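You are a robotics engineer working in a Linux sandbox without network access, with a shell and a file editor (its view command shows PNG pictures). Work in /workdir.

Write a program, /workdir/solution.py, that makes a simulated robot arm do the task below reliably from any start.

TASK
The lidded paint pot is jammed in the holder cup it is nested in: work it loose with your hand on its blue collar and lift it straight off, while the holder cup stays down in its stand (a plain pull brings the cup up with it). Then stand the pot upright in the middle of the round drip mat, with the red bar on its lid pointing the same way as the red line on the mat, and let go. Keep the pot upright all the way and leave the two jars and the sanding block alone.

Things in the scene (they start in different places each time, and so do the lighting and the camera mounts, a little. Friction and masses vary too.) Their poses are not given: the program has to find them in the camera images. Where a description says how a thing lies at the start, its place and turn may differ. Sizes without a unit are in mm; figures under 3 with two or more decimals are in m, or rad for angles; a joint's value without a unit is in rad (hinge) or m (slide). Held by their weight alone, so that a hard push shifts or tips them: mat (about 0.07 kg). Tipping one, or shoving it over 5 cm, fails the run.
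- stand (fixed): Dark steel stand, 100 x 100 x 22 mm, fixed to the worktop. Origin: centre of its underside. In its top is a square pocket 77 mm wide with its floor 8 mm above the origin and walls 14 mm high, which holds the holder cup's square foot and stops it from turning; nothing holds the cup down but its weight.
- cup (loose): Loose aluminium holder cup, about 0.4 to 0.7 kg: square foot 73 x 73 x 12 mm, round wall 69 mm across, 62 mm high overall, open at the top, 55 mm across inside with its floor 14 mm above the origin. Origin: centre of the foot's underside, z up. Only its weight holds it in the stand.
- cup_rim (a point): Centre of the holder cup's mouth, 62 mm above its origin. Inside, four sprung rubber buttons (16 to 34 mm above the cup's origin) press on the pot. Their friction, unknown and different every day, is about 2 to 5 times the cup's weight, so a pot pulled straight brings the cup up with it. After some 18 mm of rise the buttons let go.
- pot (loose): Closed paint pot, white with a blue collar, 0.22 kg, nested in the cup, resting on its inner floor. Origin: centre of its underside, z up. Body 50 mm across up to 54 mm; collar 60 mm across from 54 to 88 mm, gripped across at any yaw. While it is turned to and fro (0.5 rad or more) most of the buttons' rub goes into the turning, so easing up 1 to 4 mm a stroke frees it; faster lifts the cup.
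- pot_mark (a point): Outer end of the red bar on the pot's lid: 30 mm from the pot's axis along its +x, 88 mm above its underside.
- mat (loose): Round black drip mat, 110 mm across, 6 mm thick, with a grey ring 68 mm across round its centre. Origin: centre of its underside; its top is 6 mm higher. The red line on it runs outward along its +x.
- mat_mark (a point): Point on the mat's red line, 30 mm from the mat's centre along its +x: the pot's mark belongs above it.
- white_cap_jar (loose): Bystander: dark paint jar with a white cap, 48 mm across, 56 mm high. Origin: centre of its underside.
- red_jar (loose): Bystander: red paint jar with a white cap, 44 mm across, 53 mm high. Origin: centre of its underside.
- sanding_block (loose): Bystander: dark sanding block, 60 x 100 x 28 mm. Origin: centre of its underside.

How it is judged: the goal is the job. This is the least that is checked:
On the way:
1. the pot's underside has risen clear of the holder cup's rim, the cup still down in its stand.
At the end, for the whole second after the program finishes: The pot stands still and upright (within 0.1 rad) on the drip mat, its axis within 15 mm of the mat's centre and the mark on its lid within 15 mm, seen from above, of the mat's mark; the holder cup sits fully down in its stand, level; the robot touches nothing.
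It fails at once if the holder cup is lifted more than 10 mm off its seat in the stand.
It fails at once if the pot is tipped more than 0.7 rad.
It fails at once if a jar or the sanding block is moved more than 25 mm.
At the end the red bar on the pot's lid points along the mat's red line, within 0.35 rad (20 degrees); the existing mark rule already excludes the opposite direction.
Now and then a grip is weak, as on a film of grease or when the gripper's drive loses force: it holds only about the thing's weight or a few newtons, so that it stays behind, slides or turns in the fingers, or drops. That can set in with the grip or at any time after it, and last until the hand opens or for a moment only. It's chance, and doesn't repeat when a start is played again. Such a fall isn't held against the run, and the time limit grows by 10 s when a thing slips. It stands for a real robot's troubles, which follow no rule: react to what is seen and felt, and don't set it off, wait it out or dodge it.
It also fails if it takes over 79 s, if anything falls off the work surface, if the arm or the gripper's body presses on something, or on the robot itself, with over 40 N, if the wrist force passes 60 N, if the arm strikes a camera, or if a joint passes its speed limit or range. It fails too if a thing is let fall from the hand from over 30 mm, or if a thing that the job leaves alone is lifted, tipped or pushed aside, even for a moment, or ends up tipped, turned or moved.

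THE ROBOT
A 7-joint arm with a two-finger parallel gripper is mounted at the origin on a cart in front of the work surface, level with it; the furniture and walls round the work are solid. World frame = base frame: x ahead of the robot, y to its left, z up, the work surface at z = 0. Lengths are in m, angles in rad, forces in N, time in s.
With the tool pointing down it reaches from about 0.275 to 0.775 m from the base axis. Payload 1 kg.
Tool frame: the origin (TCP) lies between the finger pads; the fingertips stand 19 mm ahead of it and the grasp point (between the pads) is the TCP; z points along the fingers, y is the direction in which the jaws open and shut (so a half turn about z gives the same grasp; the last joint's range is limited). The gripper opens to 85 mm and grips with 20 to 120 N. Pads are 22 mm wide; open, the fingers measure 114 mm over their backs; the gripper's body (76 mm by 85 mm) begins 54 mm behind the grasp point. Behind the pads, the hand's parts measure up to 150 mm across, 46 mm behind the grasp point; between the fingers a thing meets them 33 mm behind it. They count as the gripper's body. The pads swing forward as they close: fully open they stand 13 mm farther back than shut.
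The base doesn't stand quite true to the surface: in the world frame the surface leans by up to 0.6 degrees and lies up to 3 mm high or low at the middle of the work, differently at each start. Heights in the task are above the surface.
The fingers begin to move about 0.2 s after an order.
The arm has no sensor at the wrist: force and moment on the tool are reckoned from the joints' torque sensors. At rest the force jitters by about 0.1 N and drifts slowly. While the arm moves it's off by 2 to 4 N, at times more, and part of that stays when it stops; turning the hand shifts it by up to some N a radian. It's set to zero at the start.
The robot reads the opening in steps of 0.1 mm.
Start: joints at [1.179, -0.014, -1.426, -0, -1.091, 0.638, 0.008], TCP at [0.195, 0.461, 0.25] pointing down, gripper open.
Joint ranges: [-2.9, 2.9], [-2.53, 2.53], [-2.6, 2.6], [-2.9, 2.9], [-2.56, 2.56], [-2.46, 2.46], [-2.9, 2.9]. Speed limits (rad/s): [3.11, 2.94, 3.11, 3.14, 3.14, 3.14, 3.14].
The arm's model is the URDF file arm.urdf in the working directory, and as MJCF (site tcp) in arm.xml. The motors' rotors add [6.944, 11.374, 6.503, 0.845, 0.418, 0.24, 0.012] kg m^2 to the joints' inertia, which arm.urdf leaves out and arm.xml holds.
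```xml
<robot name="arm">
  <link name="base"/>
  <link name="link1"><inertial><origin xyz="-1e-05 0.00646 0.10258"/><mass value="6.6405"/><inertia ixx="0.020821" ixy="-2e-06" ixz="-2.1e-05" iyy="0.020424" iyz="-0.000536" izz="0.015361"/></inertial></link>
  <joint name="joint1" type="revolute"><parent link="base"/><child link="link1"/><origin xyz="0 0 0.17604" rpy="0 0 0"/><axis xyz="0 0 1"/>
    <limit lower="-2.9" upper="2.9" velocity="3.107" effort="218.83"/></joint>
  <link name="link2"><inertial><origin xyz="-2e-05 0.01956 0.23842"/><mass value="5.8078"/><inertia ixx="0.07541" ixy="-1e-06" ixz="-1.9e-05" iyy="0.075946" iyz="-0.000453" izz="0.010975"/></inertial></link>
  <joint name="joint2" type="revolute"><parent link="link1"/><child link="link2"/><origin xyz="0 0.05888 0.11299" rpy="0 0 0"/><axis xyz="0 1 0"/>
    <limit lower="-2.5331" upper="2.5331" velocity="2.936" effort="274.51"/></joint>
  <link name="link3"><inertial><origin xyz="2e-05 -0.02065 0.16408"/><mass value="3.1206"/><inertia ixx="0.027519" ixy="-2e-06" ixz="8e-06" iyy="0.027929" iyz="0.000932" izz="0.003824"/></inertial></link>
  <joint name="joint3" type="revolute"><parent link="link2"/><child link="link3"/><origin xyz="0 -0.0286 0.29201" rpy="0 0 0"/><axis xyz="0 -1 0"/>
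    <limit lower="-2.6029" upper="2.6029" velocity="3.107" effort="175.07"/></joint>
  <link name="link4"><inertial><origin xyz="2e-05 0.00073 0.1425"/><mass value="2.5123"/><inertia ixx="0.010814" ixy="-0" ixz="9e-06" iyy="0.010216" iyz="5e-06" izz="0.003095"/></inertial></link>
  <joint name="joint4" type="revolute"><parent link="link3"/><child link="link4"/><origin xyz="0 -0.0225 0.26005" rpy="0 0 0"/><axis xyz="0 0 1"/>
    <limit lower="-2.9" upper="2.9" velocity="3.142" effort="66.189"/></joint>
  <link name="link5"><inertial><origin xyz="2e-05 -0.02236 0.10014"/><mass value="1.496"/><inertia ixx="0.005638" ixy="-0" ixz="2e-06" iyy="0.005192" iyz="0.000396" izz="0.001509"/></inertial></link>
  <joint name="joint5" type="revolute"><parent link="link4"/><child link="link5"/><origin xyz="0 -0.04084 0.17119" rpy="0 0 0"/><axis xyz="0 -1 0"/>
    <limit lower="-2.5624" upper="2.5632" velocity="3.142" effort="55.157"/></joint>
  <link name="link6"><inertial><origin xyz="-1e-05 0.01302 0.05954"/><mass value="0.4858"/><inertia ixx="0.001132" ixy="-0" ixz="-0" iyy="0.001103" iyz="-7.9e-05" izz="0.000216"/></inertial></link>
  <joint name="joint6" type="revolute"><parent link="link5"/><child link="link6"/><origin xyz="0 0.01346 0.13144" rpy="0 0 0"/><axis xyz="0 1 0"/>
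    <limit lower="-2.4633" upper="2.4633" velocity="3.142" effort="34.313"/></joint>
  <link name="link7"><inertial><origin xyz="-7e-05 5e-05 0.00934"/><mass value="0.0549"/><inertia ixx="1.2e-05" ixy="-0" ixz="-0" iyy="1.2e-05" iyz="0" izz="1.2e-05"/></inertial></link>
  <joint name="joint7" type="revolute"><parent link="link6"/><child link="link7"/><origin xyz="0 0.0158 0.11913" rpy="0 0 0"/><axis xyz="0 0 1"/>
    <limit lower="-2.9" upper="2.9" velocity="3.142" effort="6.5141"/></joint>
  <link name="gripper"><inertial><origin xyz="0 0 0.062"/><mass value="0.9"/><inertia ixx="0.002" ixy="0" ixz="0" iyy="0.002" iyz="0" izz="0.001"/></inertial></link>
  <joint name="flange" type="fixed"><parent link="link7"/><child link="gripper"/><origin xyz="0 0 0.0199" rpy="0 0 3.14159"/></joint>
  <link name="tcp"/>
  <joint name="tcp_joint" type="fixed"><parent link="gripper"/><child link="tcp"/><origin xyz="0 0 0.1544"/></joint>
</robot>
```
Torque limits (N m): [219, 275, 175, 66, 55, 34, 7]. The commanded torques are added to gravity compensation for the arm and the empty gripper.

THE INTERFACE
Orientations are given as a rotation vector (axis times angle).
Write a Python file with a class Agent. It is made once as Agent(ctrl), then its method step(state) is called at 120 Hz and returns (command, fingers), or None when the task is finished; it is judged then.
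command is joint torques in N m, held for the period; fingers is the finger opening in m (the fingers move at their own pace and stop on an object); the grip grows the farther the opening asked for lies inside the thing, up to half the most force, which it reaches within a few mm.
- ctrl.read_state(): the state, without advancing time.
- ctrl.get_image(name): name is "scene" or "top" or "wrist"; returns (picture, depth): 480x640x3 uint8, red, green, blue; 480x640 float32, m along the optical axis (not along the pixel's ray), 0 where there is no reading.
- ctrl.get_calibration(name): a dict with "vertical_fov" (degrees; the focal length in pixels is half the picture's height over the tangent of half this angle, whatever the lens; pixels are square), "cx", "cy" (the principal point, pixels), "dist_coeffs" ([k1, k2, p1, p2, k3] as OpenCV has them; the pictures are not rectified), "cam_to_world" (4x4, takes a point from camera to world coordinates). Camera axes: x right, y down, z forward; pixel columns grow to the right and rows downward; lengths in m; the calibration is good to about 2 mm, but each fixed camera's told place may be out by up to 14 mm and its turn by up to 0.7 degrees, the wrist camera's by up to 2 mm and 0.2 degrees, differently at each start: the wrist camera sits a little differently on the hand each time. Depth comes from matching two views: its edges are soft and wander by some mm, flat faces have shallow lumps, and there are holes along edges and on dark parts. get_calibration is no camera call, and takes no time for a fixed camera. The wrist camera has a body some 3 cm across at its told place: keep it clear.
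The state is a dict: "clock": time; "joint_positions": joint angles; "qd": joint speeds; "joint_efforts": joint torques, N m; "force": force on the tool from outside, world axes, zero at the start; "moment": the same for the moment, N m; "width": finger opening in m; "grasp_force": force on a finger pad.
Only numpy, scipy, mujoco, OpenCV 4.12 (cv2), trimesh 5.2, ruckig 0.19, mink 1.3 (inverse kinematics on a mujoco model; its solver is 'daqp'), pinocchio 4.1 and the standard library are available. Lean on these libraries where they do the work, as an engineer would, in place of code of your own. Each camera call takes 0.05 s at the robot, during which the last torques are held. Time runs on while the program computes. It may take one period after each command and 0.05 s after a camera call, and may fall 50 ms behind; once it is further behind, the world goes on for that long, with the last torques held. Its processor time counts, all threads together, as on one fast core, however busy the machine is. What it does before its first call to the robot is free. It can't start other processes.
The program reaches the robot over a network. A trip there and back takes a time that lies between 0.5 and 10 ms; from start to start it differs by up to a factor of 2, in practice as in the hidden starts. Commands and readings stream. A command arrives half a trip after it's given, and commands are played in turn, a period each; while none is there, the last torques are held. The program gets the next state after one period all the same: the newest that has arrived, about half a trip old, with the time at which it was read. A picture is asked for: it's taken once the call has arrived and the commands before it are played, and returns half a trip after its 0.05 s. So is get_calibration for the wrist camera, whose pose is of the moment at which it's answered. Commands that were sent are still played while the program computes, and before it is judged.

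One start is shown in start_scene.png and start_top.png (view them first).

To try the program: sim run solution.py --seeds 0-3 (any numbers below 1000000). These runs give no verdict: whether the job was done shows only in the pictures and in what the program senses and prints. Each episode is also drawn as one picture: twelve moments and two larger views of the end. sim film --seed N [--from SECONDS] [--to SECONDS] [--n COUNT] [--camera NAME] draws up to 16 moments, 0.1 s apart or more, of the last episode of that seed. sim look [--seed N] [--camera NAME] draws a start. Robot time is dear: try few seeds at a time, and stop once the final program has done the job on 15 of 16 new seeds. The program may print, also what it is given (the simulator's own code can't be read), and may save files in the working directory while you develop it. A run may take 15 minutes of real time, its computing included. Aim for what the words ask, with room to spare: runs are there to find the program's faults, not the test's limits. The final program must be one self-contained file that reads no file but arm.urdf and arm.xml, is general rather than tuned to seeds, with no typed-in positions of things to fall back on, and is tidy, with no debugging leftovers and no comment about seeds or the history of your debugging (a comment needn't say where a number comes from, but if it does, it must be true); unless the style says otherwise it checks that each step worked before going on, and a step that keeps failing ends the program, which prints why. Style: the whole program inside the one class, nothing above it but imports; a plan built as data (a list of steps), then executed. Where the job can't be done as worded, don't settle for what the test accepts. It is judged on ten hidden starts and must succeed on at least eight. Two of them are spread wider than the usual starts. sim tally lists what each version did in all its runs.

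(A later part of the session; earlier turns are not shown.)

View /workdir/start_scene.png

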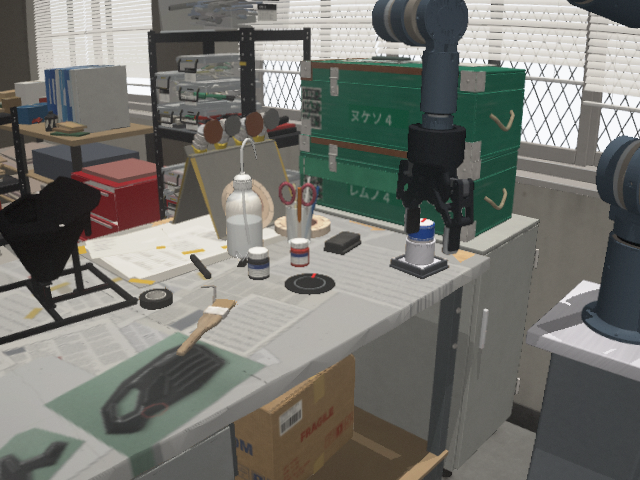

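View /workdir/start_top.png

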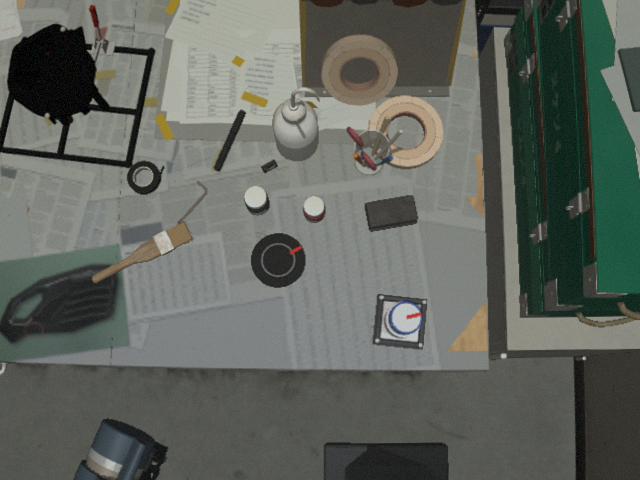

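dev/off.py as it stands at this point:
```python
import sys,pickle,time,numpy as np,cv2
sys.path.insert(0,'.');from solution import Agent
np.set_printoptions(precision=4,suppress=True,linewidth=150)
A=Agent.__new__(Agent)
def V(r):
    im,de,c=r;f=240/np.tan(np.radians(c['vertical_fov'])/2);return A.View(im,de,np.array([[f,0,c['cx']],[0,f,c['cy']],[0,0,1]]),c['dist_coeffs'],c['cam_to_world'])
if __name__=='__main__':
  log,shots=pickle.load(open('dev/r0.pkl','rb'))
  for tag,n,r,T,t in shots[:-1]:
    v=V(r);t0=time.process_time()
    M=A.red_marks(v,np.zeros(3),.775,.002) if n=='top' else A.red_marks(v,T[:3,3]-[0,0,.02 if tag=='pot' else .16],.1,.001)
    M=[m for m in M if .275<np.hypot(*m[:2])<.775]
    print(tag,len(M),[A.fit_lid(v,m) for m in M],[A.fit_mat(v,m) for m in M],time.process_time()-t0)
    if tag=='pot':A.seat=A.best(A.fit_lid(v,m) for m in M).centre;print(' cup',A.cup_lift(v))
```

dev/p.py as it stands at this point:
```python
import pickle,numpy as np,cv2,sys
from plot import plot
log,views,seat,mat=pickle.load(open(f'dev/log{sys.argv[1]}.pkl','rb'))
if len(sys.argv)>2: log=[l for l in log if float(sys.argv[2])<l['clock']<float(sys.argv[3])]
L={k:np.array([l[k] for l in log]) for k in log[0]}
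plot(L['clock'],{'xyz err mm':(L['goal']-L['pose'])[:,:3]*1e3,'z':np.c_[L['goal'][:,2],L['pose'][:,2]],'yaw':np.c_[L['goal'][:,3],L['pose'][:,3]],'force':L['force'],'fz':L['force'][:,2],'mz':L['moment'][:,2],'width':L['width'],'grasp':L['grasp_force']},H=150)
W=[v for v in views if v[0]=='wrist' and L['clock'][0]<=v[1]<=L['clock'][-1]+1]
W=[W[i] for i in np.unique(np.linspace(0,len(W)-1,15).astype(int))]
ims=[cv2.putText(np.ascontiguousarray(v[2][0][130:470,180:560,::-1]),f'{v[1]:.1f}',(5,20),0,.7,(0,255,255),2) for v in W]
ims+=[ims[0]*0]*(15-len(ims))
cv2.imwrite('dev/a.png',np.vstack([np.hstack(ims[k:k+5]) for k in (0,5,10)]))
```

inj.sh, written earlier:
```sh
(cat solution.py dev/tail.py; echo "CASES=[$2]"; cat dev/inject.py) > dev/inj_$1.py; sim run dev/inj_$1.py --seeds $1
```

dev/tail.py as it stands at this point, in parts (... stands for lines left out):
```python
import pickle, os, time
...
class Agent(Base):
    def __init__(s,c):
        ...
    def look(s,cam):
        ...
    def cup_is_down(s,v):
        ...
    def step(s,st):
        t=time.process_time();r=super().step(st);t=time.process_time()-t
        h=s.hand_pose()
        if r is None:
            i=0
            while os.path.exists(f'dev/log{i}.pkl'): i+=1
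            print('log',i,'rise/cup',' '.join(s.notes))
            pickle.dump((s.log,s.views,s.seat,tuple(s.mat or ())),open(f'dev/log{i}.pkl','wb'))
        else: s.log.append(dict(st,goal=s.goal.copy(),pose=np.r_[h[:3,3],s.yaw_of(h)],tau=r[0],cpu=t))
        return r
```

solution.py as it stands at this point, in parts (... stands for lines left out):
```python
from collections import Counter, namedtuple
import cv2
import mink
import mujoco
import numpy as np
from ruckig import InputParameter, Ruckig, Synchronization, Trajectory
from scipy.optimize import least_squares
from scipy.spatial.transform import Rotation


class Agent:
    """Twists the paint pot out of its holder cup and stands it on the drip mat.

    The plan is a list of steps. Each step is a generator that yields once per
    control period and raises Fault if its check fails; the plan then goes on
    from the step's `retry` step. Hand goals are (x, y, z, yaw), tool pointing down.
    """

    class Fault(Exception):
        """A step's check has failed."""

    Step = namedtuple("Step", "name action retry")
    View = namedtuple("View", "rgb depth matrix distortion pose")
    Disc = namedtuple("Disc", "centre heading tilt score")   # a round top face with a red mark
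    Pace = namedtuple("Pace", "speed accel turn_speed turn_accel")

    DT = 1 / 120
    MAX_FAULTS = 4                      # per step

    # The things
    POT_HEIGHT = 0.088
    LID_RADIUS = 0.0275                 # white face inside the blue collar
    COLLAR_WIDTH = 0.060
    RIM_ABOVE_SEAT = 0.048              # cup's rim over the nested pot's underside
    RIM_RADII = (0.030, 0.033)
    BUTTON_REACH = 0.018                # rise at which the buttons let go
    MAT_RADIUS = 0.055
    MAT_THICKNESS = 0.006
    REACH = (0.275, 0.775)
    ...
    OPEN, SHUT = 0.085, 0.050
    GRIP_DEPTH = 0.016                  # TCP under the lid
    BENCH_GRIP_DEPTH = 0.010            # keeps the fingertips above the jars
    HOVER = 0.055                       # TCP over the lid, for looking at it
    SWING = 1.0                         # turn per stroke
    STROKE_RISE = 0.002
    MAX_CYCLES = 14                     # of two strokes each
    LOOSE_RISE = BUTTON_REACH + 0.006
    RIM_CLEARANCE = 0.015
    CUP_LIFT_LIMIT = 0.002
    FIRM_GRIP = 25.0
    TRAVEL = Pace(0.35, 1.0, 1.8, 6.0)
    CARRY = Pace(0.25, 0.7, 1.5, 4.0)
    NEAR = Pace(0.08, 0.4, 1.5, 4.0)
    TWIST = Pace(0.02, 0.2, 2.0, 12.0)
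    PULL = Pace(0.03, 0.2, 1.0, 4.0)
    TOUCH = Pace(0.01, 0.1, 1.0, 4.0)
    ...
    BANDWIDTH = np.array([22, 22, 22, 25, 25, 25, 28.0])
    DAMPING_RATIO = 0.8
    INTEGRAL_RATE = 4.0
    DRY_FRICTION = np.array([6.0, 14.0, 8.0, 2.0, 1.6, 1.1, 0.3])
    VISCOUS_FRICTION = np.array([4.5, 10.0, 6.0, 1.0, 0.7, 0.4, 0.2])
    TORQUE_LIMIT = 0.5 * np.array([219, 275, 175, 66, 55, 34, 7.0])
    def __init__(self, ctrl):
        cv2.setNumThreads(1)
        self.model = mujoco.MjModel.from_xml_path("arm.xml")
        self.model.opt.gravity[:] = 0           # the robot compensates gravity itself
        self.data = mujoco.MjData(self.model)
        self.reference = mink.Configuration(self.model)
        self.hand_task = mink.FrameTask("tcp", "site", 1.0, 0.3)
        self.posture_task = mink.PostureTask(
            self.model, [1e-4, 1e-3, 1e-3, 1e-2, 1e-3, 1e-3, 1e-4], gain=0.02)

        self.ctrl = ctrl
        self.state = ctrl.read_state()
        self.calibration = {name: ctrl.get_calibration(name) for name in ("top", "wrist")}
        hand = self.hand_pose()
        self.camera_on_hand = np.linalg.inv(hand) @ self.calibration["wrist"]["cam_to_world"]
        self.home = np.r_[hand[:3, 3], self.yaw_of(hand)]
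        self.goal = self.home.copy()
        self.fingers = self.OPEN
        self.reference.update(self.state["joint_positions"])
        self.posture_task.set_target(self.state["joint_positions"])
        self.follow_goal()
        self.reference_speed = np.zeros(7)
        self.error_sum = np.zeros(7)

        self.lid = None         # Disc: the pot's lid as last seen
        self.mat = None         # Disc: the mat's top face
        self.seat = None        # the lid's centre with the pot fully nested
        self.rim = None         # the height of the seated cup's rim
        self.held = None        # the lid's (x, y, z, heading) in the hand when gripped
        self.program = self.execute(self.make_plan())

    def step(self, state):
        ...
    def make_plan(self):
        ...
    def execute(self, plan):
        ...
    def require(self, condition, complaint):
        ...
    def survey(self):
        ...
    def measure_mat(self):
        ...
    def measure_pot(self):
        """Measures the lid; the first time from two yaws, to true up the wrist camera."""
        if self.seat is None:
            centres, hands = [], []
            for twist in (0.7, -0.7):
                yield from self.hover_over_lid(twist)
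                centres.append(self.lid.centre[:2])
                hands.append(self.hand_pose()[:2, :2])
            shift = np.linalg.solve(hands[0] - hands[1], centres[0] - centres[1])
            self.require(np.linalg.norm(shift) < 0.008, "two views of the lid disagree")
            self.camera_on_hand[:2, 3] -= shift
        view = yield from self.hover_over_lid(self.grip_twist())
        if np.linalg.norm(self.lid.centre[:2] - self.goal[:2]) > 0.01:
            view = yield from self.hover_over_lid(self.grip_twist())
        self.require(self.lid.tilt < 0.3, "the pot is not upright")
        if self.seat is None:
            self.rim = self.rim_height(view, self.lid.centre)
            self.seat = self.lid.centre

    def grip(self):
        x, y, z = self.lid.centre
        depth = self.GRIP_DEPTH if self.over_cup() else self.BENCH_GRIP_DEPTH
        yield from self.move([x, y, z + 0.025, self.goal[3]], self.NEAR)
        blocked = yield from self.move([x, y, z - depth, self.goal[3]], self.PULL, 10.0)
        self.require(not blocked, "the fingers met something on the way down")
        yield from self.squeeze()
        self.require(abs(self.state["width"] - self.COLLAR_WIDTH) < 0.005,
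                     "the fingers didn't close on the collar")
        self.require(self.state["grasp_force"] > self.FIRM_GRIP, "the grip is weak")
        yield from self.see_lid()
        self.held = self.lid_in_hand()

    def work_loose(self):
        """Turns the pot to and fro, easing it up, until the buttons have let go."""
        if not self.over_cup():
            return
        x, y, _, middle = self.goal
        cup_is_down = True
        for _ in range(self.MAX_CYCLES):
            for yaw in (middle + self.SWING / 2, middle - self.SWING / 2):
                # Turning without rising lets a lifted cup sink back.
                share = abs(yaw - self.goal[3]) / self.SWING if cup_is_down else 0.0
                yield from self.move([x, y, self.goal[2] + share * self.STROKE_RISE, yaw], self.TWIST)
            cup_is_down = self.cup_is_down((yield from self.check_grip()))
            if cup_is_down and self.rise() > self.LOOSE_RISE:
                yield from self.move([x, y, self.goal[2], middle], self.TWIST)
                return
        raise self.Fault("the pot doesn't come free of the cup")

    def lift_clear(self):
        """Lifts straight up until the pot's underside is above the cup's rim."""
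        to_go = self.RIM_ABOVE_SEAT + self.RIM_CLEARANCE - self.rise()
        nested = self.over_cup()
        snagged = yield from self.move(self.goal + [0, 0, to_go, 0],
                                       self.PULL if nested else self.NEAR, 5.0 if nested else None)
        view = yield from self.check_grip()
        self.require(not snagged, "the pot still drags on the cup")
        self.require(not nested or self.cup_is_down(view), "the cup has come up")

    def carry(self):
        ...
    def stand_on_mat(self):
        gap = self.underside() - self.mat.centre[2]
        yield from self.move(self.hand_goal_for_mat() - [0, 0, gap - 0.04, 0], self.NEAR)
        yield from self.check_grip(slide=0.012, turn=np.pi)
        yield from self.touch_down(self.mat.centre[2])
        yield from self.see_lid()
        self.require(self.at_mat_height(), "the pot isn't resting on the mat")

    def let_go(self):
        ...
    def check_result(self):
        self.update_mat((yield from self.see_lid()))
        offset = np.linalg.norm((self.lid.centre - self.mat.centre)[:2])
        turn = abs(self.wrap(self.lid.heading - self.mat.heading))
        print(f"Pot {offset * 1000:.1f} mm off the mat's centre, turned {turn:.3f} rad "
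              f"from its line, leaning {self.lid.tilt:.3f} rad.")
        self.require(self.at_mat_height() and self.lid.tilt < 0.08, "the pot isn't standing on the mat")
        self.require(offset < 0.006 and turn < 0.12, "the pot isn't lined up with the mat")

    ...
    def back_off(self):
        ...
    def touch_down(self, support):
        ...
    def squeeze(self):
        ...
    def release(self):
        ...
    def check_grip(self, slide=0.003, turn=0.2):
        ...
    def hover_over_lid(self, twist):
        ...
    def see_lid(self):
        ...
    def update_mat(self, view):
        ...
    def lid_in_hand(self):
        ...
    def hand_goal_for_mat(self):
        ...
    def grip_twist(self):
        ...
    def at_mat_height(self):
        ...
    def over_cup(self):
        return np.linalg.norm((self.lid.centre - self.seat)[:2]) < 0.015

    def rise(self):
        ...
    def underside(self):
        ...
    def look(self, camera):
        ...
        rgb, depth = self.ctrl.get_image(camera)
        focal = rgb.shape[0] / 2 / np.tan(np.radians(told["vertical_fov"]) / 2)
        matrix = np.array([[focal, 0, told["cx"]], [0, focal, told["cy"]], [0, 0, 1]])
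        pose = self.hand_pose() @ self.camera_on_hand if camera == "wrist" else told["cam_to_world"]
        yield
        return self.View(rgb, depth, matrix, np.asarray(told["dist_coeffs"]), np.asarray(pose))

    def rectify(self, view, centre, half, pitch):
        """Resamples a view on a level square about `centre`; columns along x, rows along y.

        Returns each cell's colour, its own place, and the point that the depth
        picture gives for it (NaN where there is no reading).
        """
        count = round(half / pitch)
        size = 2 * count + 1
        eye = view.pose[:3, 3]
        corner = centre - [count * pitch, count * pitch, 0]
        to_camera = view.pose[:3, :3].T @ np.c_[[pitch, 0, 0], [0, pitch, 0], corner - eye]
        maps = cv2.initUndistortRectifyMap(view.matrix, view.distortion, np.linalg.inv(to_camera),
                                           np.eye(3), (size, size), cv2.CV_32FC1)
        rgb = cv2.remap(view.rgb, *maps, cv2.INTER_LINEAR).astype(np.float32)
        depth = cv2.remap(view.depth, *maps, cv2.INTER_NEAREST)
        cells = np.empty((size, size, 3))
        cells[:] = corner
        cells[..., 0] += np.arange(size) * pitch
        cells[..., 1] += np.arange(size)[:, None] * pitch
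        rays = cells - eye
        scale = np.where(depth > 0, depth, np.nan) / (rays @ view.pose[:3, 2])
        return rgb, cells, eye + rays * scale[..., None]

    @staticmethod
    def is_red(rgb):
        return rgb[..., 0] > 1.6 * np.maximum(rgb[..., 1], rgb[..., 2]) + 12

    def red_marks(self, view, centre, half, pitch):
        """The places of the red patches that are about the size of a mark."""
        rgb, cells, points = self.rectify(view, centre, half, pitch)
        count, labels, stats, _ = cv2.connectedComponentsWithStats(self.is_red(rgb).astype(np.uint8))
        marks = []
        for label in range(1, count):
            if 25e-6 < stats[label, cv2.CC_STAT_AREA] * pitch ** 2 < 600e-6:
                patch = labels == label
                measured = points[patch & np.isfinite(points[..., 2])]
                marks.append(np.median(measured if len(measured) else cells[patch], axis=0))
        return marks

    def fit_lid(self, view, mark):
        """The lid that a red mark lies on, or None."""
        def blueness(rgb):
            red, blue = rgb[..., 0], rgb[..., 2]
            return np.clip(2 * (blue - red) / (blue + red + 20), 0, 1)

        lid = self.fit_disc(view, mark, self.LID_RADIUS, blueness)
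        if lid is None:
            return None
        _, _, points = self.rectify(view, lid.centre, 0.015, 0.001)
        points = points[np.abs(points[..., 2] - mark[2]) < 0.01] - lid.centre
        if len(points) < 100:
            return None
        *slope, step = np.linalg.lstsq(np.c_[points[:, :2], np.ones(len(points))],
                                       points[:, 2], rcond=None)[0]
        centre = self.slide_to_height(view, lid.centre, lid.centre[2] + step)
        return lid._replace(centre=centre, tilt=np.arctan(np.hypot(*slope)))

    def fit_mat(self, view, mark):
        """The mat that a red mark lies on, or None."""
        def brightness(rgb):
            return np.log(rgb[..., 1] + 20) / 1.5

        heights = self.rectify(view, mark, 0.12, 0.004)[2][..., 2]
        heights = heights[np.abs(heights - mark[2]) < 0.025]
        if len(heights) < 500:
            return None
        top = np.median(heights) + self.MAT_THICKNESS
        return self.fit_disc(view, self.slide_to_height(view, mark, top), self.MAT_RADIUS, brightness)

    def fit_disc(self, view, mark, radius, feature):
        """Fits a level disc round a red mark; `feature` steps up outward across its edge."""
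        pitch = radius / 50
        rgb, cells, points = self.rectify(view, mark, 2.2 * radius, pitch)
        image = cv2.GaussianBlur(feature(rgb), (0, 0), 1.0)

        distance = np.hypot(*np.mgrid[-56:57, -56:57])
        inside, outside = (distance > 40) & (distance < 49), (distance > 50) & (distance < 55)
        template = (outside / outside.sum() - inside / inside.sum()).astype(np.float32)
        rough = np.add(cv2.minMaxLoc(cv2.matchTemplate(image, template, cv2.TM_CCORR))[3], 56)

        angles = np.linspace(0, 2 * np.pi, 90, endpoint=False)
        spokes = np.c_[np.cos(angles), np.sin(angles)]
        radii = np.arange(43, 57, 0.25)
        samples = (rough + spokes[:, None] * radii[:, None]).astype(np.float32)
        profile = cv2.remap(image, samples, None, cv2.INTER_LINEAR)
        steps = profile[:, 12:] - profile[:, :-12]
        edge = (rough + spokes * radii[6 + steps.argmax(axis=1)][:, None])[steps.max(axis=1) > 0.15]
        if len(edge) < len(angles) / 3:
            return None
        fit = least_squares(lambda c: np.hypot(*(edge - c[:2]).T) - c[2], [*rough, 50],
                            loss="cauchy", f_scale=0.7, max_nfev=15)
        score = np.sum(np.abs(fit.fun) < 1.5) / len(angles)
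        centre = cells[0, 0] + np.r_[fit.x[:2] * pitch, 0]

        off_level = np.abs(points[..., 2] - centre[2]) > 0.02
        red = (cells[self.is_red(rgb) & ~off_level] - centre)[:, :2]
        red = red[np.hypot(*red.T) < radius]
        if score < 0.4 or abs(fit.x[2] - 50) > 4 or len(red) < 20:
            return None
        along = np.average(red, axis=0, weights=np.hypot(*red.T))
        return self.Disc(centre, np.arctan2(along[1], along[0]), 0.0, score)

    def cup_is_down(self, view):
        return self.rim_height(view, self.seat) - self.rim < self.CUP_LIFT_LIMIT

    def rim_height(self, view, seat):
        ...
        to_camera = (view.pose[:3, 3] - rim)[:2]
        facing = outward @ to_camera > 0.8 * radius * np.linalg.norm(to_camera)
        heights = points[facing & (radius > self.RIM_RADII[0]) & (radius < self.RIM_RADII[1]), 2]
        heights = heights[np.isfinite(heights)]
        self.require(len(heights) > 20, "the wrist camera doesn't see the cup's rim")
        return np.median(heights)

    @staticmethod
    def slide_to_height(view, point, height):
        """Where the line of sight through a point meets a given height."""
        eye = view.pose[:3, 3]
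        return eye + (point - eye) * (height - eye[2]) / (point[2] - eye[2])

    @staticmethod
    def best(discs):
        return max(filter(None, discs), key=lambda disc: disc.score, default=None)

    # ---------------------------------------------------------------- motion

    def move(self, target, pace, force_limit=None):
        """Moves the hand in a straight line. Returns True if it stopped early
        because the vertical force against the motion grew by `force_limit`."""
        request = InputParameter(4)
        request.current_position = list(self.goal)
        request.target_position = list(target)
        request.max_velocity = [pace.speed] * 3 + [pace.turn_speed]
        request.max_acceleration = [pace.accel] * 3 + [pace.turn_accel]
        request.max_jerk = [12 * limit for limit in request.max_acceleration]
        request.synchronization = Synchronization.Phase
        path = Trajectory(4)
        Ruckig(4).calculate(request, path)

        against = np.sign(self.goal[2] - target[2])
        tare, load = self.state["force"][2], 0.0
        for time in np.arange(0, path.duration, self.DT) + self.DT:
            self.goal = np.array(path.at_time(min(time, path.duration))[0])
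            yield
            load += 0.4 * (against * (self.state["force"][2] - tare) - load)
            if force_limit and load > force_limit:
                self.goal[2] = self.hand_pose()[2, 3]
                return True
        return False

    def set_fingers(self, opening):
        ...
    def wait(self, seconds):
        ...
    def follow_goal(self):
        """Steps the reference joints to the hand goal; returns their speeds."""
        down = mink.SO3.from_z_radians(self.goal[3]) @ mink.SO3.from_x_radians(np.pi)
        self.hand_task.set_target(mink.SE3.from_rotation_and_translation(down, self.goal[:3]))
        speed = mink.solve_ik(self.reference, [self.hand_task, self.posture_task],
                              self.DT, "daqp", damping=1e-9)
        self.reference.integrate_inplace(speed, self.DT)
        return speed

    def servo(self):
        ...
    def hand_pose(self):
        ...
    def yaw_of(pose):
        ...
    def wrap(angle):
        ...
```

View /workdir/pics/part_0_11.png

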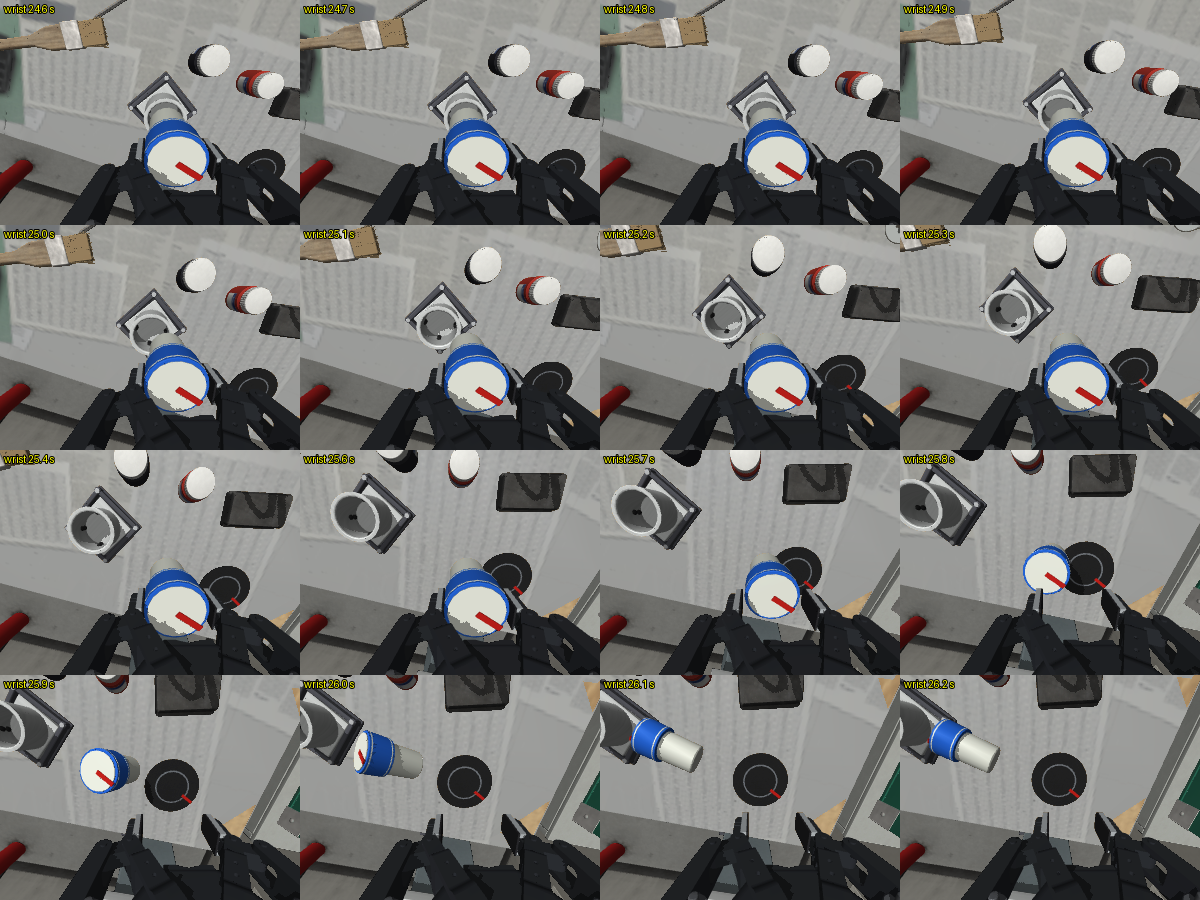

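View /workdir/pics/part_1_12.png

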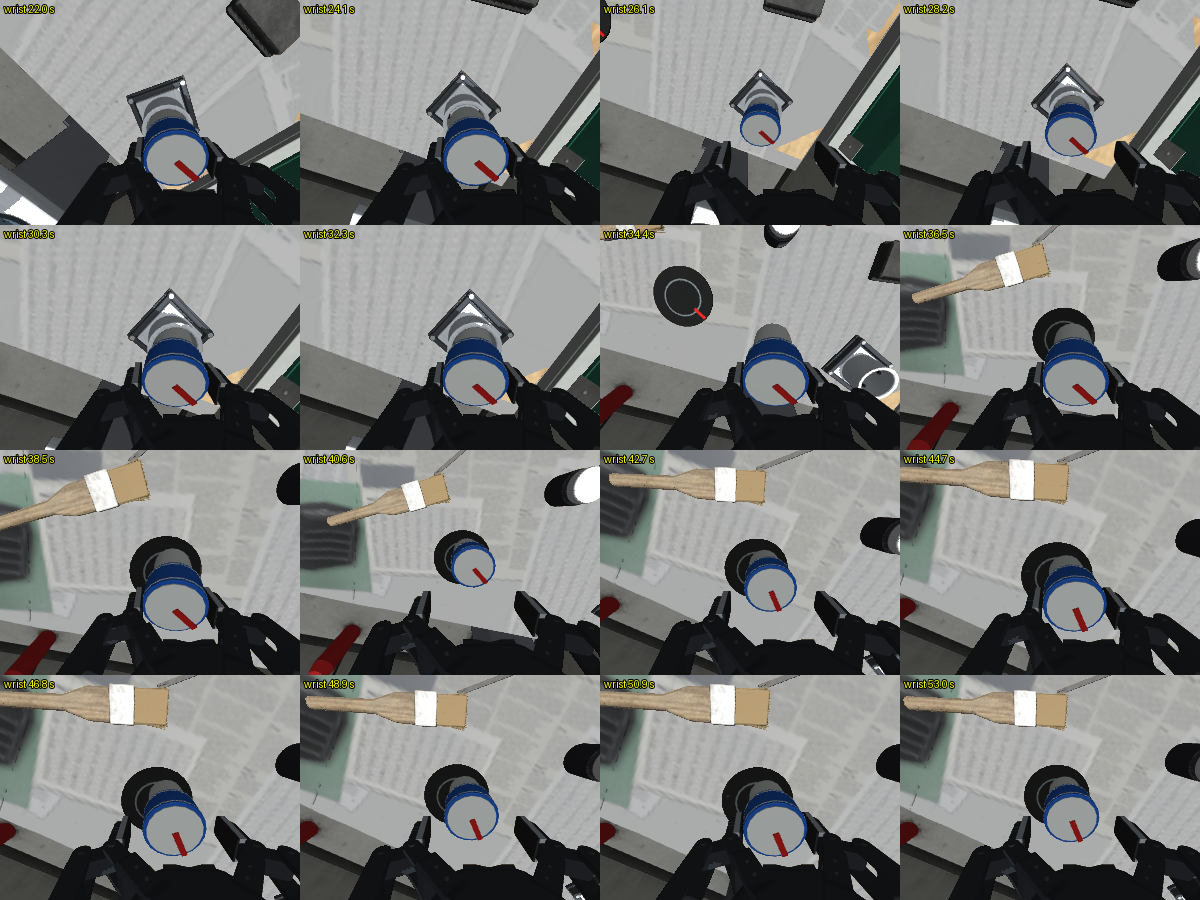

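```bash
cd /workdir; sim film --seed 12 --from 37 --to 40 --n 16 --camera wrist;  sim film --seed 12 --from 43.5 --to 46.8 --n 16 --camera wrist; sim tally
```

View /workdir/pics/part_2_12.png

View /workdir/pics/part_3_12.png

```text
picture: /workdir/pics/part_2_12.png
picture: /workdir/pics/part_3_12.png
version 1, dev/probe.py: 1 runs, on seeds 0; peak wrist force 0 N, highest fall 0 mm, largest shift of a thing to be left alone 0 mm
version 2, dev/probe2.py: 1 runs, on seeds 0; peak wrist force 5 N, highest fall 0 mm, largest shift of a thing to be left alone 0 mm
version 3, dev/logged.py: 1 runs, on seeds 0; peak wrist force 27 N, highest fall 0 mm, largest shift of a thing to be left alone 0 mm
version 4, dev/logged.py: 4 runs, on seeds 5-8; peak wrist force 24 N, highest fall 0 mm, largest shift of a thing to be left alone 0 mm
version 5, dev/inj_10.py: 1 runs, on seeds 10; peak wrist force 16 N, highest fall 0 mm, largest shift of a thing to be left alone 0 mm
version 6, dev/inj_11.py: 1 runs, on seeds 11; peak wrist force 11 N, highest fall 52 mm, largest shift of a thing to be left alone 0 mm
version 7, dev/inj_12.py: 1 runs, on seeds 12; peak wrist force 17 N, highest fall 21 mm, largest shift of a thing to be left alone 0 mm
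The program as it stands hasn't run.
```

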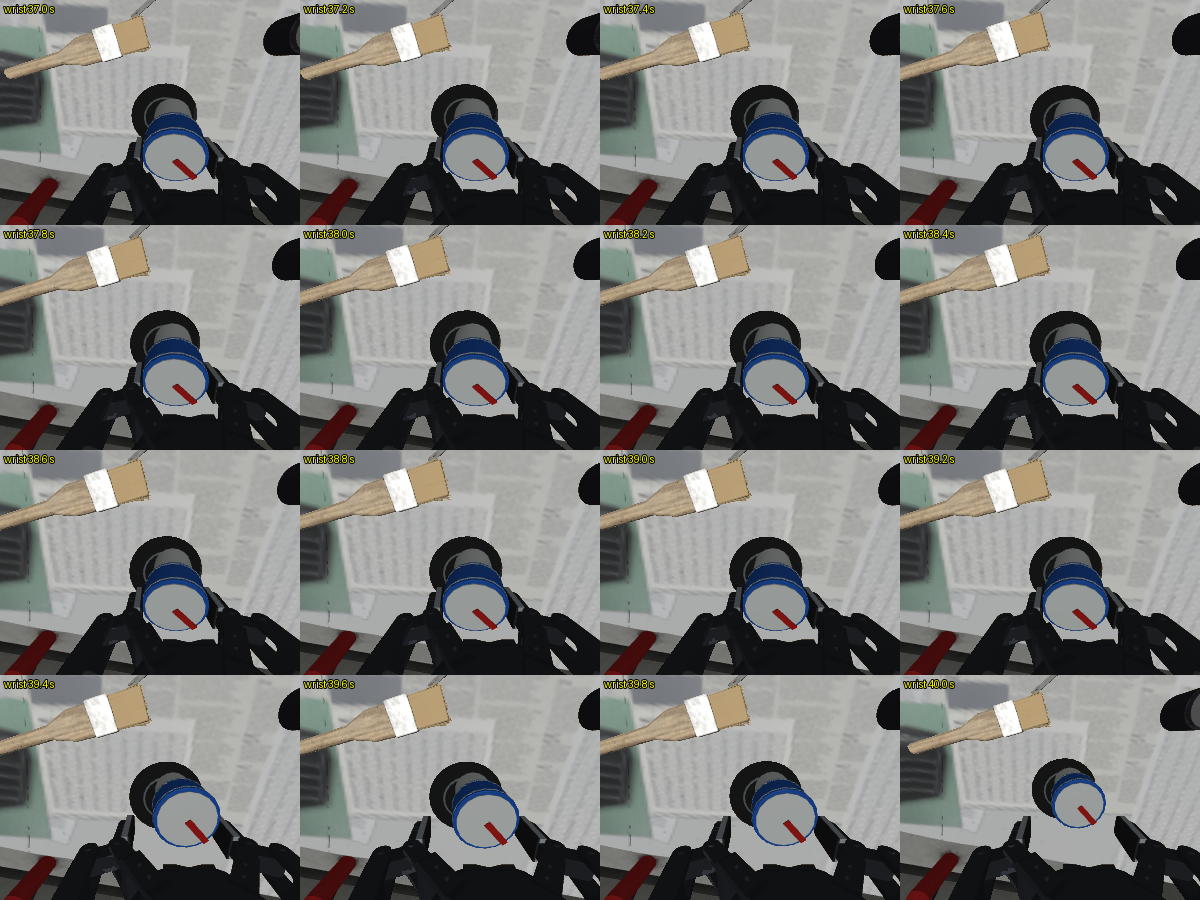

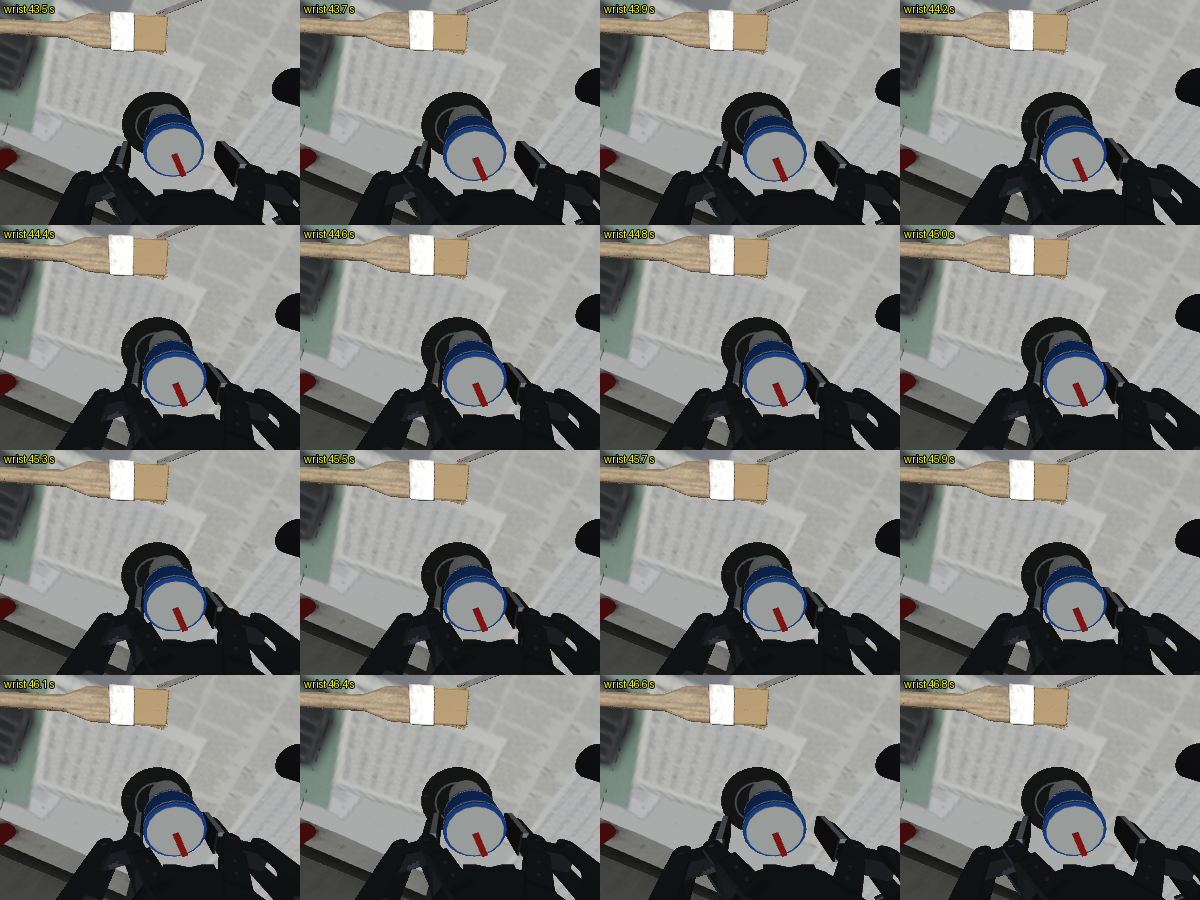

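```bash
cd /workdir; python - <<'E'
s=open('solution.py').read()
def rep(a,b):
    global s
    assert s.count(a)==1,a
    s=s.replace(a,b)
def between(a,b,new):
    global s
    i=s.index(a);j=s.index(b,i);s=s[:i]+new+s[j:]
rep('''from the step's `retry` step. Hand goals are (x, y, z, yaw), tool pointing down.''','''from the step's `retry` step. Hand goals are (x, y, z, yaw), tool pointing down;
    the tool leans only to pick up a pot that has come to rest leaning.''')
rep('''"centre heading tilt score")   # a round''','''"centre normal heading score")     # a round''')
rep('''    MAX_FAULTS =''','''    UP = np.array([0.0, 0.0, 1.0])
    MAX_FAULTS =''')
rep('''    CUP_LIFT_LIMIT''' + ''' = 0.002''','''    UPRIGHT = 0.05                      # a smaller lean is taken as none
    CUP_LIFT_LIMIT = 0.002''')
rep('''        self.fingers = self.OPEN
''','''        self.lean = np.zeros(2)                 # rotation vector about x and y
        self.fingers = self.OPEN
''')
rep('''self.require(self.lid.tilt < 0.3, "the pot is not upright")''','''self.require(self.tilt(self.lid) < 0.4, "the pot leans too far to be picked up")''')
between('    def grip(self):','    def work_loose','''    def grip(self):
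        """Takes the collar along the pot's axis and, if the pot leans, rights it."""
        tilt = self.tilt(self.lid)
        axis = self.lid.normal if tilt > self.UPRIGHT else self.UP
        lean = np.cross(self.UP, axis)[:2]
        centre, yaw = self.lid.centre, self.goal[3]
        depth = self.GRIP_DEPTH if self.over_cup() else self.BENCH_GRIP_DEPTH
        yield from self.move([*(centre + 0.025 * axis), yaw], self.NEAR, lean=lean)
        blocked = yield from self.move([*(centre - depth * axis), yaw], self.PULL, 10.0, lean)
        self.require(not blocked, "the fingers met something on the way down")
        yield from self.squeeze()
        width, force = self.state["width"], self.state["grasp_force"]
        self.require(abs(width - self.COLLAR_WIDTH) < 0.005 and force > self.FIRM_GRIP,
                     f"no firm grip on the collar ({width * 1000:.1f} mm, {force:.0f} N)")
        yield from self.see_lid()
        self.held = self.lid_in_hand()
        if tilt > self.UPRIGHT:
            foot = centre - self.POT_HEIGHT * axis
            if np.linalg.norm((foot - self.seat)[:2]) < 0.008:
                foot[:2] = self.seat[:2]
            height = self.POT_HEIGHT - depth + tilt * self.COLLAR_WIDTH / 2
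            yield from self.move([*(foot + height * self.UP), yaw], self.PULL)
            yield from self.check_grip()

''')
rep('''        to_go = self.RIM_ABOVE_SEAT + self.RIM_CLEARANCE - self.rise()
''','''        to_go = self.RIM_ABOVE_SEAT + self.CLEARANCE - self.rise()
        if np.linalg.norm((self.lid.centre - self.mat.centre)[:2]) < self.MAT_RADIUS / 2:
            to_go = self.CLEARANCE      # only its place on the mat needs correcting
''')
rep('    RIM_CLEARANCE =','    CLEARANCE =')
rep("[0, 0, gap - 0.04, 0]","[0, 0, max(gap - 0.04, 0), 0]")
rep('''        print(f"Pot {offset * 1000:.1f} mm off the mat's centre, turned {turn:.3f} rad "
              f"from its line, leaning {self.lid.tilt:.3f} rad.")
        self.require(self.at_mat_height() and self.lid.tilt < 0.08,''','''        tilt = self.tilt(self.lid)
        print(f"Pot {offset * 1000:.1f} mm off the mat's centre, turned {turn:.3f} rad "
              f"from its line, leaning {tilt:.3f} rad.")
        self.require(self.at_mat_height() and tilt < 0.08,''')
rep("self.seat)[:2]) < 0.015","self.seat)[:2]) < 0.03")
between('    def rectify(','        maps = cv2','''    def rectify(self, view, centre, half, pitch, normal=UP):
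        """Resamples a view on a square about `centre`; columns along x, rows along y.

        Returns each cell's colour, its own place, and the point that the depth
        picture gives for it (NaN where there is no reading).
        """
        count = round(half / pitch)
        size = 2 * count + 1
        eye = view.pose[:3, 3]
        column, row = pitch * Rotation.align_vectors(normal, self.UP)[0].as_matrix().T[:2]
        corner = centre - count * (column + row)
        to_camera = view.pose[:3, :3].T @ np.c_[column, row, corner - eye]
''')
between('        cells = np.empty','        rays = cells','''        index = np.arange(size)[:, None]
        cells = (corner + index * column)[None] + (index * row)[:, None]
''')
between('        lid = self.fit_disc(view, mark, self.LID','    def fit_mat','''        # The outline, found on a level plane, tells where to measure the true
        # plane; on that the outline is fitted again.
        rough = self.fit_disc(view, mark, self.UP, self.LID_RADIUS, blueness)
        if rough is None:
            return None
        points = self.rectify(view, rough.centre, 0.014, 0.001)[2]
        points = points[np.abs(points[..., 2] - mark[2]) < 0.015] - rough.centre
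        if len(points) < 100:
            return None
        *slope, step = np.linalg.lstsq(np.c_[points[:, :2], np.ones(len(points))],
                                       points[:, 2], rcond=None)[0]
        normal = np.r_[np.negative(slope), 1] / np.hypot(1, np.hypot(*slope))
        return self.fit_disc(view, rough.centre + step * self.UP, normal, self.LID_RADIUS, blueness)

''')
rep('''        return self.fit_disc(view, self.slide_to_height(view, mark, top), self.MAT_RADIUS, brightness)''','''        eye = view.pose[:3, 3]
        mark = eye + (mark - eye) * (top - eye[2]) / (mark[2] - eye[2])
        return self.fit_disc(view, mark, self.UP, self.MAT_RADIUS, brightness)''')
rep('''    def fit_disc(self, view, mark, radius, feature):
        """Fits a level disc round a red mark; `feature` steps up outward across its edge."""''','''    def fit_disc(self, view, near, normal, radius, feature):
        """Fits a red-marked disc in the plane through `near`, resampled to a radius
        of 50 cells; `feature` steps up outward across its edge. None if there is none."""''')
rep("self.rectify(view, mark, 2.2 * radius, pitch)","self.rectify(view, near, 2.2 * radius, pitch, normal)")
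rep("centre = cells[0, 0] + np.r_[fit.x[:2] * pitch, 0]","centre = cells[0, 0] + fit.x[:2] @ [cells[0, 1] - cells[0, 0], cells[1, 0] - cells[0, 0]]")
rep("if score < 0.4 or abs(fit.x[2] - 50) > 4 or","if abs(fit.x[2] - 50) > 5 or")
rep("self.Disc(centre, np.arctan2(along[1], along[0]), 0.0, score)","self.Disc(centre, normal, np.arctan2(along[1], along[0]), score)")
between('    @staticmethod\n    def slide_to_height','    # ------','''    @staticmethod
    def best(discs):
        """The disc with most of its outline found, if that is enough."""
        found = [disc for disc in discs if disc and disc.score > 0.45]
        return max(found, key=lambda disc: disc.score, default=None)

    @staticmethod
    def tilt(disc):
        return np.arccos(disc.normal[2])

''')
rep("def move(self, target, pace, force_limit=None):","def move(self, target, pace, force_limit=None, lean=(0.0, 0.0)):")
between("        request = InputParameter(4)","        request.max_jerk",'''        request = InputParameter(6)
        request.current_position = [*self.goal, *self.lean]
        request.target_position = [*target, *lean]
        request.max_velocity = [pace.speed] * 3 + [pace.turn_speed] + [0.4] * 2
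        request.max_acceleration = [pace.accel] * 3 + [pace.turn_accel] + [2.0] * 2
''')
rep("Trajectory(4)","Trajectory(6)");rep("Ruckig(4)","Ruckig(6)")
rep("self.goal = np.array(path.at_time(min(time, path.duration))[0])","self.goal, self.lean = np.split(np.array(path.at_time(min(time, path.duration))[0]), [4])")
rep('''        down = mink.SO3.from_z_radians(self.goal[3]) @ mink.SO3.from_x_radians(np.pi)
''','''        down = (mink.SO3.exp(np.r_[self.lean, 0]) @ mink.SO3.from_z_radians(self.goal[3])
                @ mink.SO3.from_x_radians(np.pi))
''')
open('solution.py','w').write(s)
t=open('dev/tail.py').read()
t=t.replace("pickle.dump((s.log,s.views,","s.views=[(a,b,(v[0],v[1].astype('f2'),*v[2:]),h) for a,b,v,h in s.views[-36:]]\n            pickle.dump((s.log,s.views,")
t=t.replace("    def step(","    def grip(s):\n        print(f'  grip: tilt {s.tilt(s.lid):.3f} rise {s.rise()*1e3:.1f} off {(s.lid.centre-s.seat)[:2].round(4)}'); yield from super().grip(); print(f'  gripped: tilt {s.tilt(s.lid):.3f}',s.held.round(4),s.state['width'],round(s.state['grasp_force']))\n    def step(")
open('dev/tail.py','w').write(t)
E
python dev/off.py | cut -c1-330; bash dev/inj.sh 12 "('lift',0.8,.3,.062)"
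```

```text
top 3 [None, None, Disc(centre=array([0.5303, 0.2607, 0.1228]), normal=array([0.015 , 0.0381, 0.9992]), heading=np.float64(-1.6154633926905309), score=np.float64(0.9555555555555556))] [Disc(centre=array([0.5544, 0.0696, 0.0204]), normal=array([0., 0., 1.]), heading=np.float64(-1.1835984031680362), score=np.float64(1.0)), None, N
mat 1 [None] [Disc(centre=array([0.5514, 0.0693, 0.0101]), normal=array([0., 0., 1.]), heading=np.float64(-1.1980204290837728), score=np.float64(1.0))] 0.01652477199999991
pot 1 [Disc(centre=array([0.5236, 0.2607, 0.1148]), normal=array([-0.0032,  0.0018,  1.    ]), heading=np.float64(-1.6460794399473273), score=np.float64(0.9555555555555556))] [None] 0.0217333529999999
seed 12: ran (47.55 s, 0.31 s of it while the program computed)
  peaks (forces smoothed over 0.04 s; joint_speed as a share of its limit): {'wrist_N': 16.63, 'joint_speed': 0.72}
  printed:
    case ('lift', 0.8, 0.3, 0.062)
      grip: tilt 0.012 rise 0.0 off [0. 0.]
      gripped: tilt 0.011 [-0.0000e+00 -1.0000e-04 -1.5100e-02 -2.3076e+00] 0.05855199999999999 65
    24.9 s: 'lift the pot clear' failed: the pot has left the hand
      grip: tilt 0.178 rise 15.5 off [-0.0115  0.0041]
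      gripped: tilt 0.022 [-1.0000e-04  1.0000e-04 -1.5500e-02 -2.3449e+00] 0.058968 44
    Pot 1.9 mm off the mat's centre, turned 0.023 rad from its line, leaning 0.016 rad.
    46.0 s: the pot stands on the mat.
    log 7 rise/cup 3.6/0.6 8.0/0.4 12.1/0.2 16.2/0.2 19.8/0.1 23.9/0.1 27.9/0.2 24.0/0.1 28.6/-0.0 63.0/-0.1
seed 12 drawn, picture: /workdir/pics/film_11_12.png
1 run
Traceback (most recent call last):
  File "/workdir/dev/off.py", line 14, in <module>
    if tag=='pot':A.seat=A.best(A.fit_lid(v,m) for m in M).centre;print(' cup',A.cup_lift(v))
                                                                               ^^^^^^^^^^
AttributeError: 'Agent' object has no attribute 'cup_lift'
```

```bash
cd /workdir; python dev/p.py 7 24 46; bash dev/inj.sh 13 "('stand',1.3,.3,.063)"
```

View /workdir/dev/b.png

```text
seed 13: ran (29.77 s, 0.23 s of it while the program computed)
  peaks (forces smoothed over 0.04 s; joint_speed as a share of its limit): {'wrist_N': 17.01, 'joint_speed': 0.69}
  printed:
    case ('stand', 1.3, 0.3, 0.063)
      grip: tilt 0.010 rise 0.0 off [0. 0.]
      gripped: tilt 0.011 [-0.0000e+00 -2.0000e-04 -1.5300e-02 -2.2309e+00] 0.05855199999999999 65
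    Pot 3.4 mm off the mat's centre, turned 0.001 rad from its line, leaning 0.020 rad.
    28.3 s: the pot stands on the mat.
    log 8 rise/cup 3.6/0.0 8.1/-0.0 12.2/-0.1 16.3/0.0 19.9/-0.0 24.1/0.0 63.0/0.0
seed 13 drawn, picture: /workdir/pics/film_12_13.png
1 run
```

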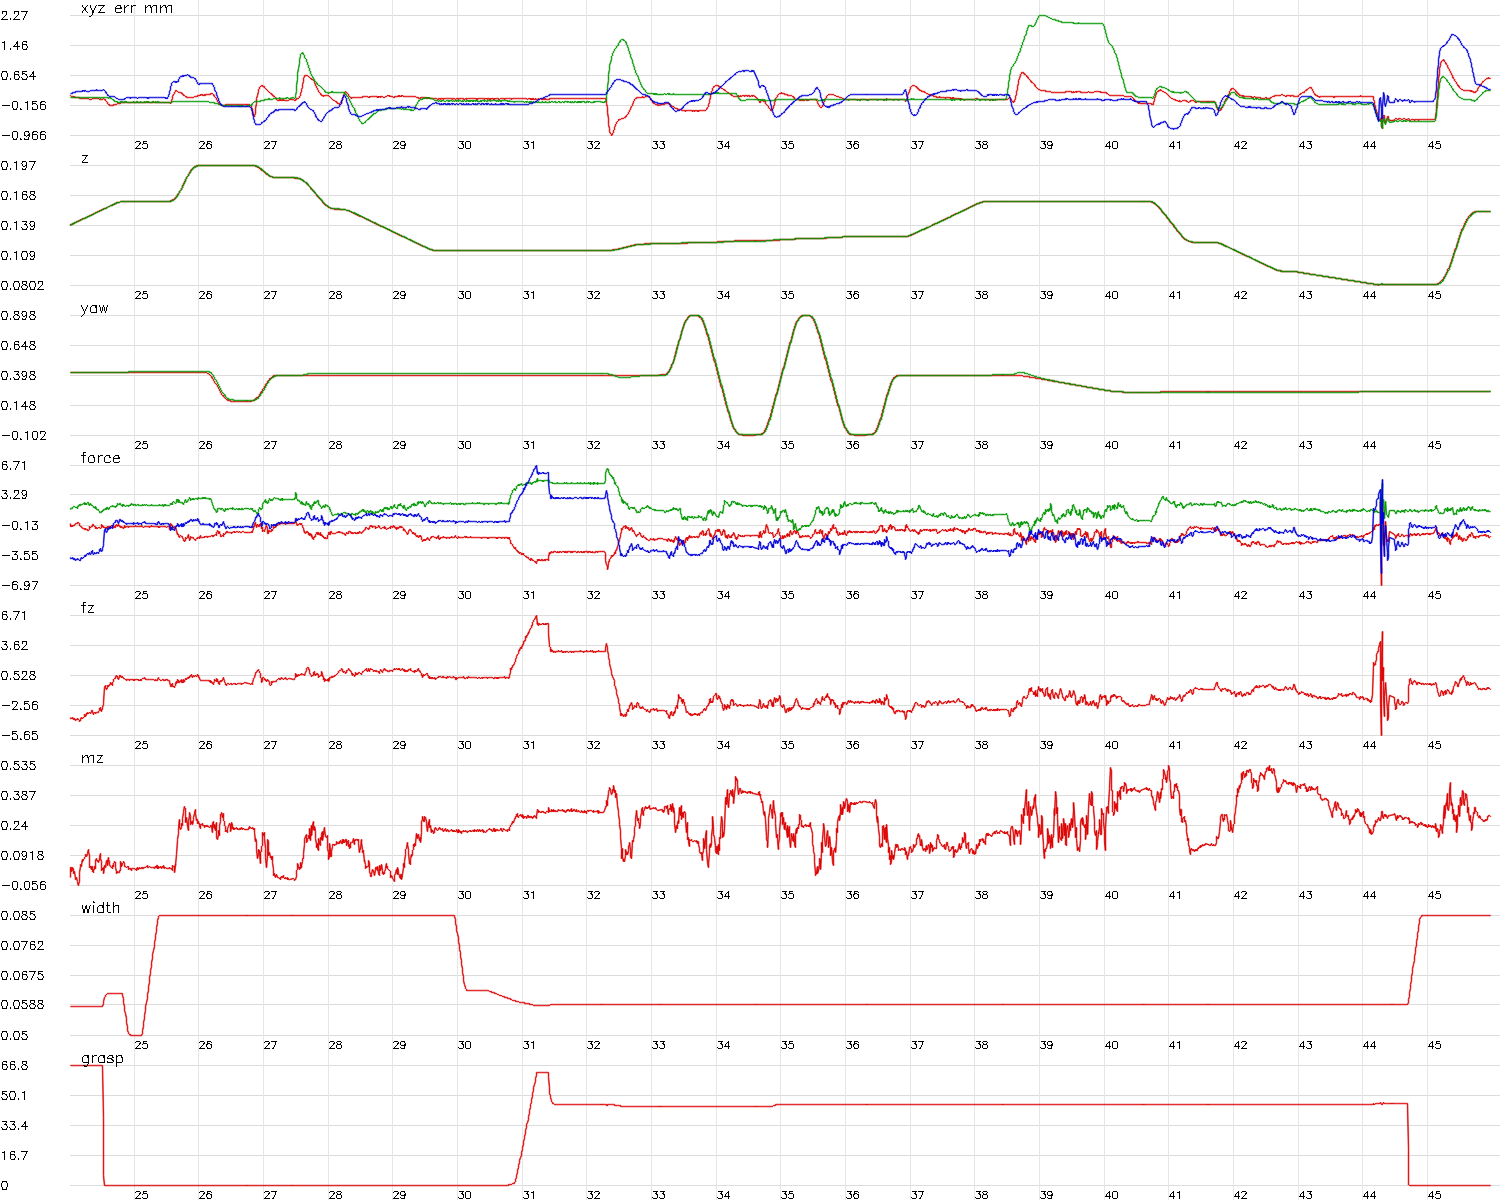

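```bash
cd /workdir; python - <<'E'
s=open('solution.py').read()
a='''                self.goal[2] = self.hand_pose()[2, 3]
'''
b='''                reached = [*self.goal[:2], self.hand_pose()[2, 3], self.goal[3]]
                yield from self.move(reached, self.NEAR, lean=self.lean)
'''
assert a in s
open('solution.py','w').write(s.replace(a,b))
E
rm dev/log*.pkl; bash dev/inj.sh 17 "('carry',0.8,.3,.063)"; bash dev/inj.sh 14 "('carry',0.45,.3,.063)"
```

```text
seed 17: ran (36.16 s, 0.26 s of it while the program computed)
  peaks (forces smoothed over 0.04 s; joint_speed as a share of its limit): {'wrist_N': 15.09, 'joint_speed': 0.67}
  printed:
    case ('carry', 0.8, 0.3, 0.063)
      grip: tilt 0.007 rise 0.0 off [0. 0.]
      gripped: tilt 0.004 [-0.      0.     -0.0147 -1.8092] 0.05876 53
    26.6 s: 'carry it to the mat' failed: the pot has left the hand
    28.4 s: 'check the result' failed: the wrist camera doesn't see the lid
    30.6 s: 'measure the pot' failed: the wrist camera doesn't see the lid
    32.4 s: 'survey the bench' failed: no upright pot in the top view
    33.1 s: 'survey the bench' failed: no upright pot in the top view
    33.7 s: 'survey the bench' failed: no upright pot in the top view
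    34.4 s: 'survey the bench' failed: no upright pot in the top view
    Giving up: 'survey the bench' keeps failing (no upright pot in the top view).
    log 0 rise/cup 1.8/0.0 6.3/-0.0 10.3/-0.0 14.3/-0.0 18.1/-0.1 22.2/0.0 26.2/0.0 63.0/0.1
seed 17 drawn, picture: /workdir/pics/film_13_17.png
1 run
seed 14: ran (44.28 s, 0.26 s of it while the program computed)
  peaks (forces smoothed over 0.04 s; joint_speed as a share of its limit): {'wrist_N': 12.99, 'joint_speed': 0.73}
  printed:
    case ('carry', 0.45, 0.3, 0.063)
      grip: tilt 0.017 rise 0.0 off [0. 0.]
      gripped: tilt 0.015 [ 1.0000e-04  0.0000e+00 -1.5300e-02 -1.6467e+00] 0.05855199999999999 65
    26.8 s: 'carry it to the mat' failed: the pot has left the hand
    Pot 177.5 mm off the mat's centre, turned 0.028 rad from its line, leaning 0.012 rad.
    28.3 s: 'check the result' failed: the pot isn't standing on the mat
      grip: tilt 0.017 rise -22.6 off [-0.0034  0.1406]
      gripped: tilt 0.017 [ 1.0000e-04  0.0000e+00 -9.3000e-03 -1.6139e+00] 0.05834399999999999 64
    Pot 0.3 mm off the mat's centre, turned 0.015 rad from its line, leaning 0.017 rad.
    42.8 s: the pot stands on the mat.
    log 1 rise/cup 3.7/0.8 8.0/0.8 12.0/0.3 16.1/0.1 19.7/0.2 23.9/0.2 27.9/0.2 63.0/0.1
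seed 14 drawn, picture: /workdir/pics/film_14_14.png
1 run
```

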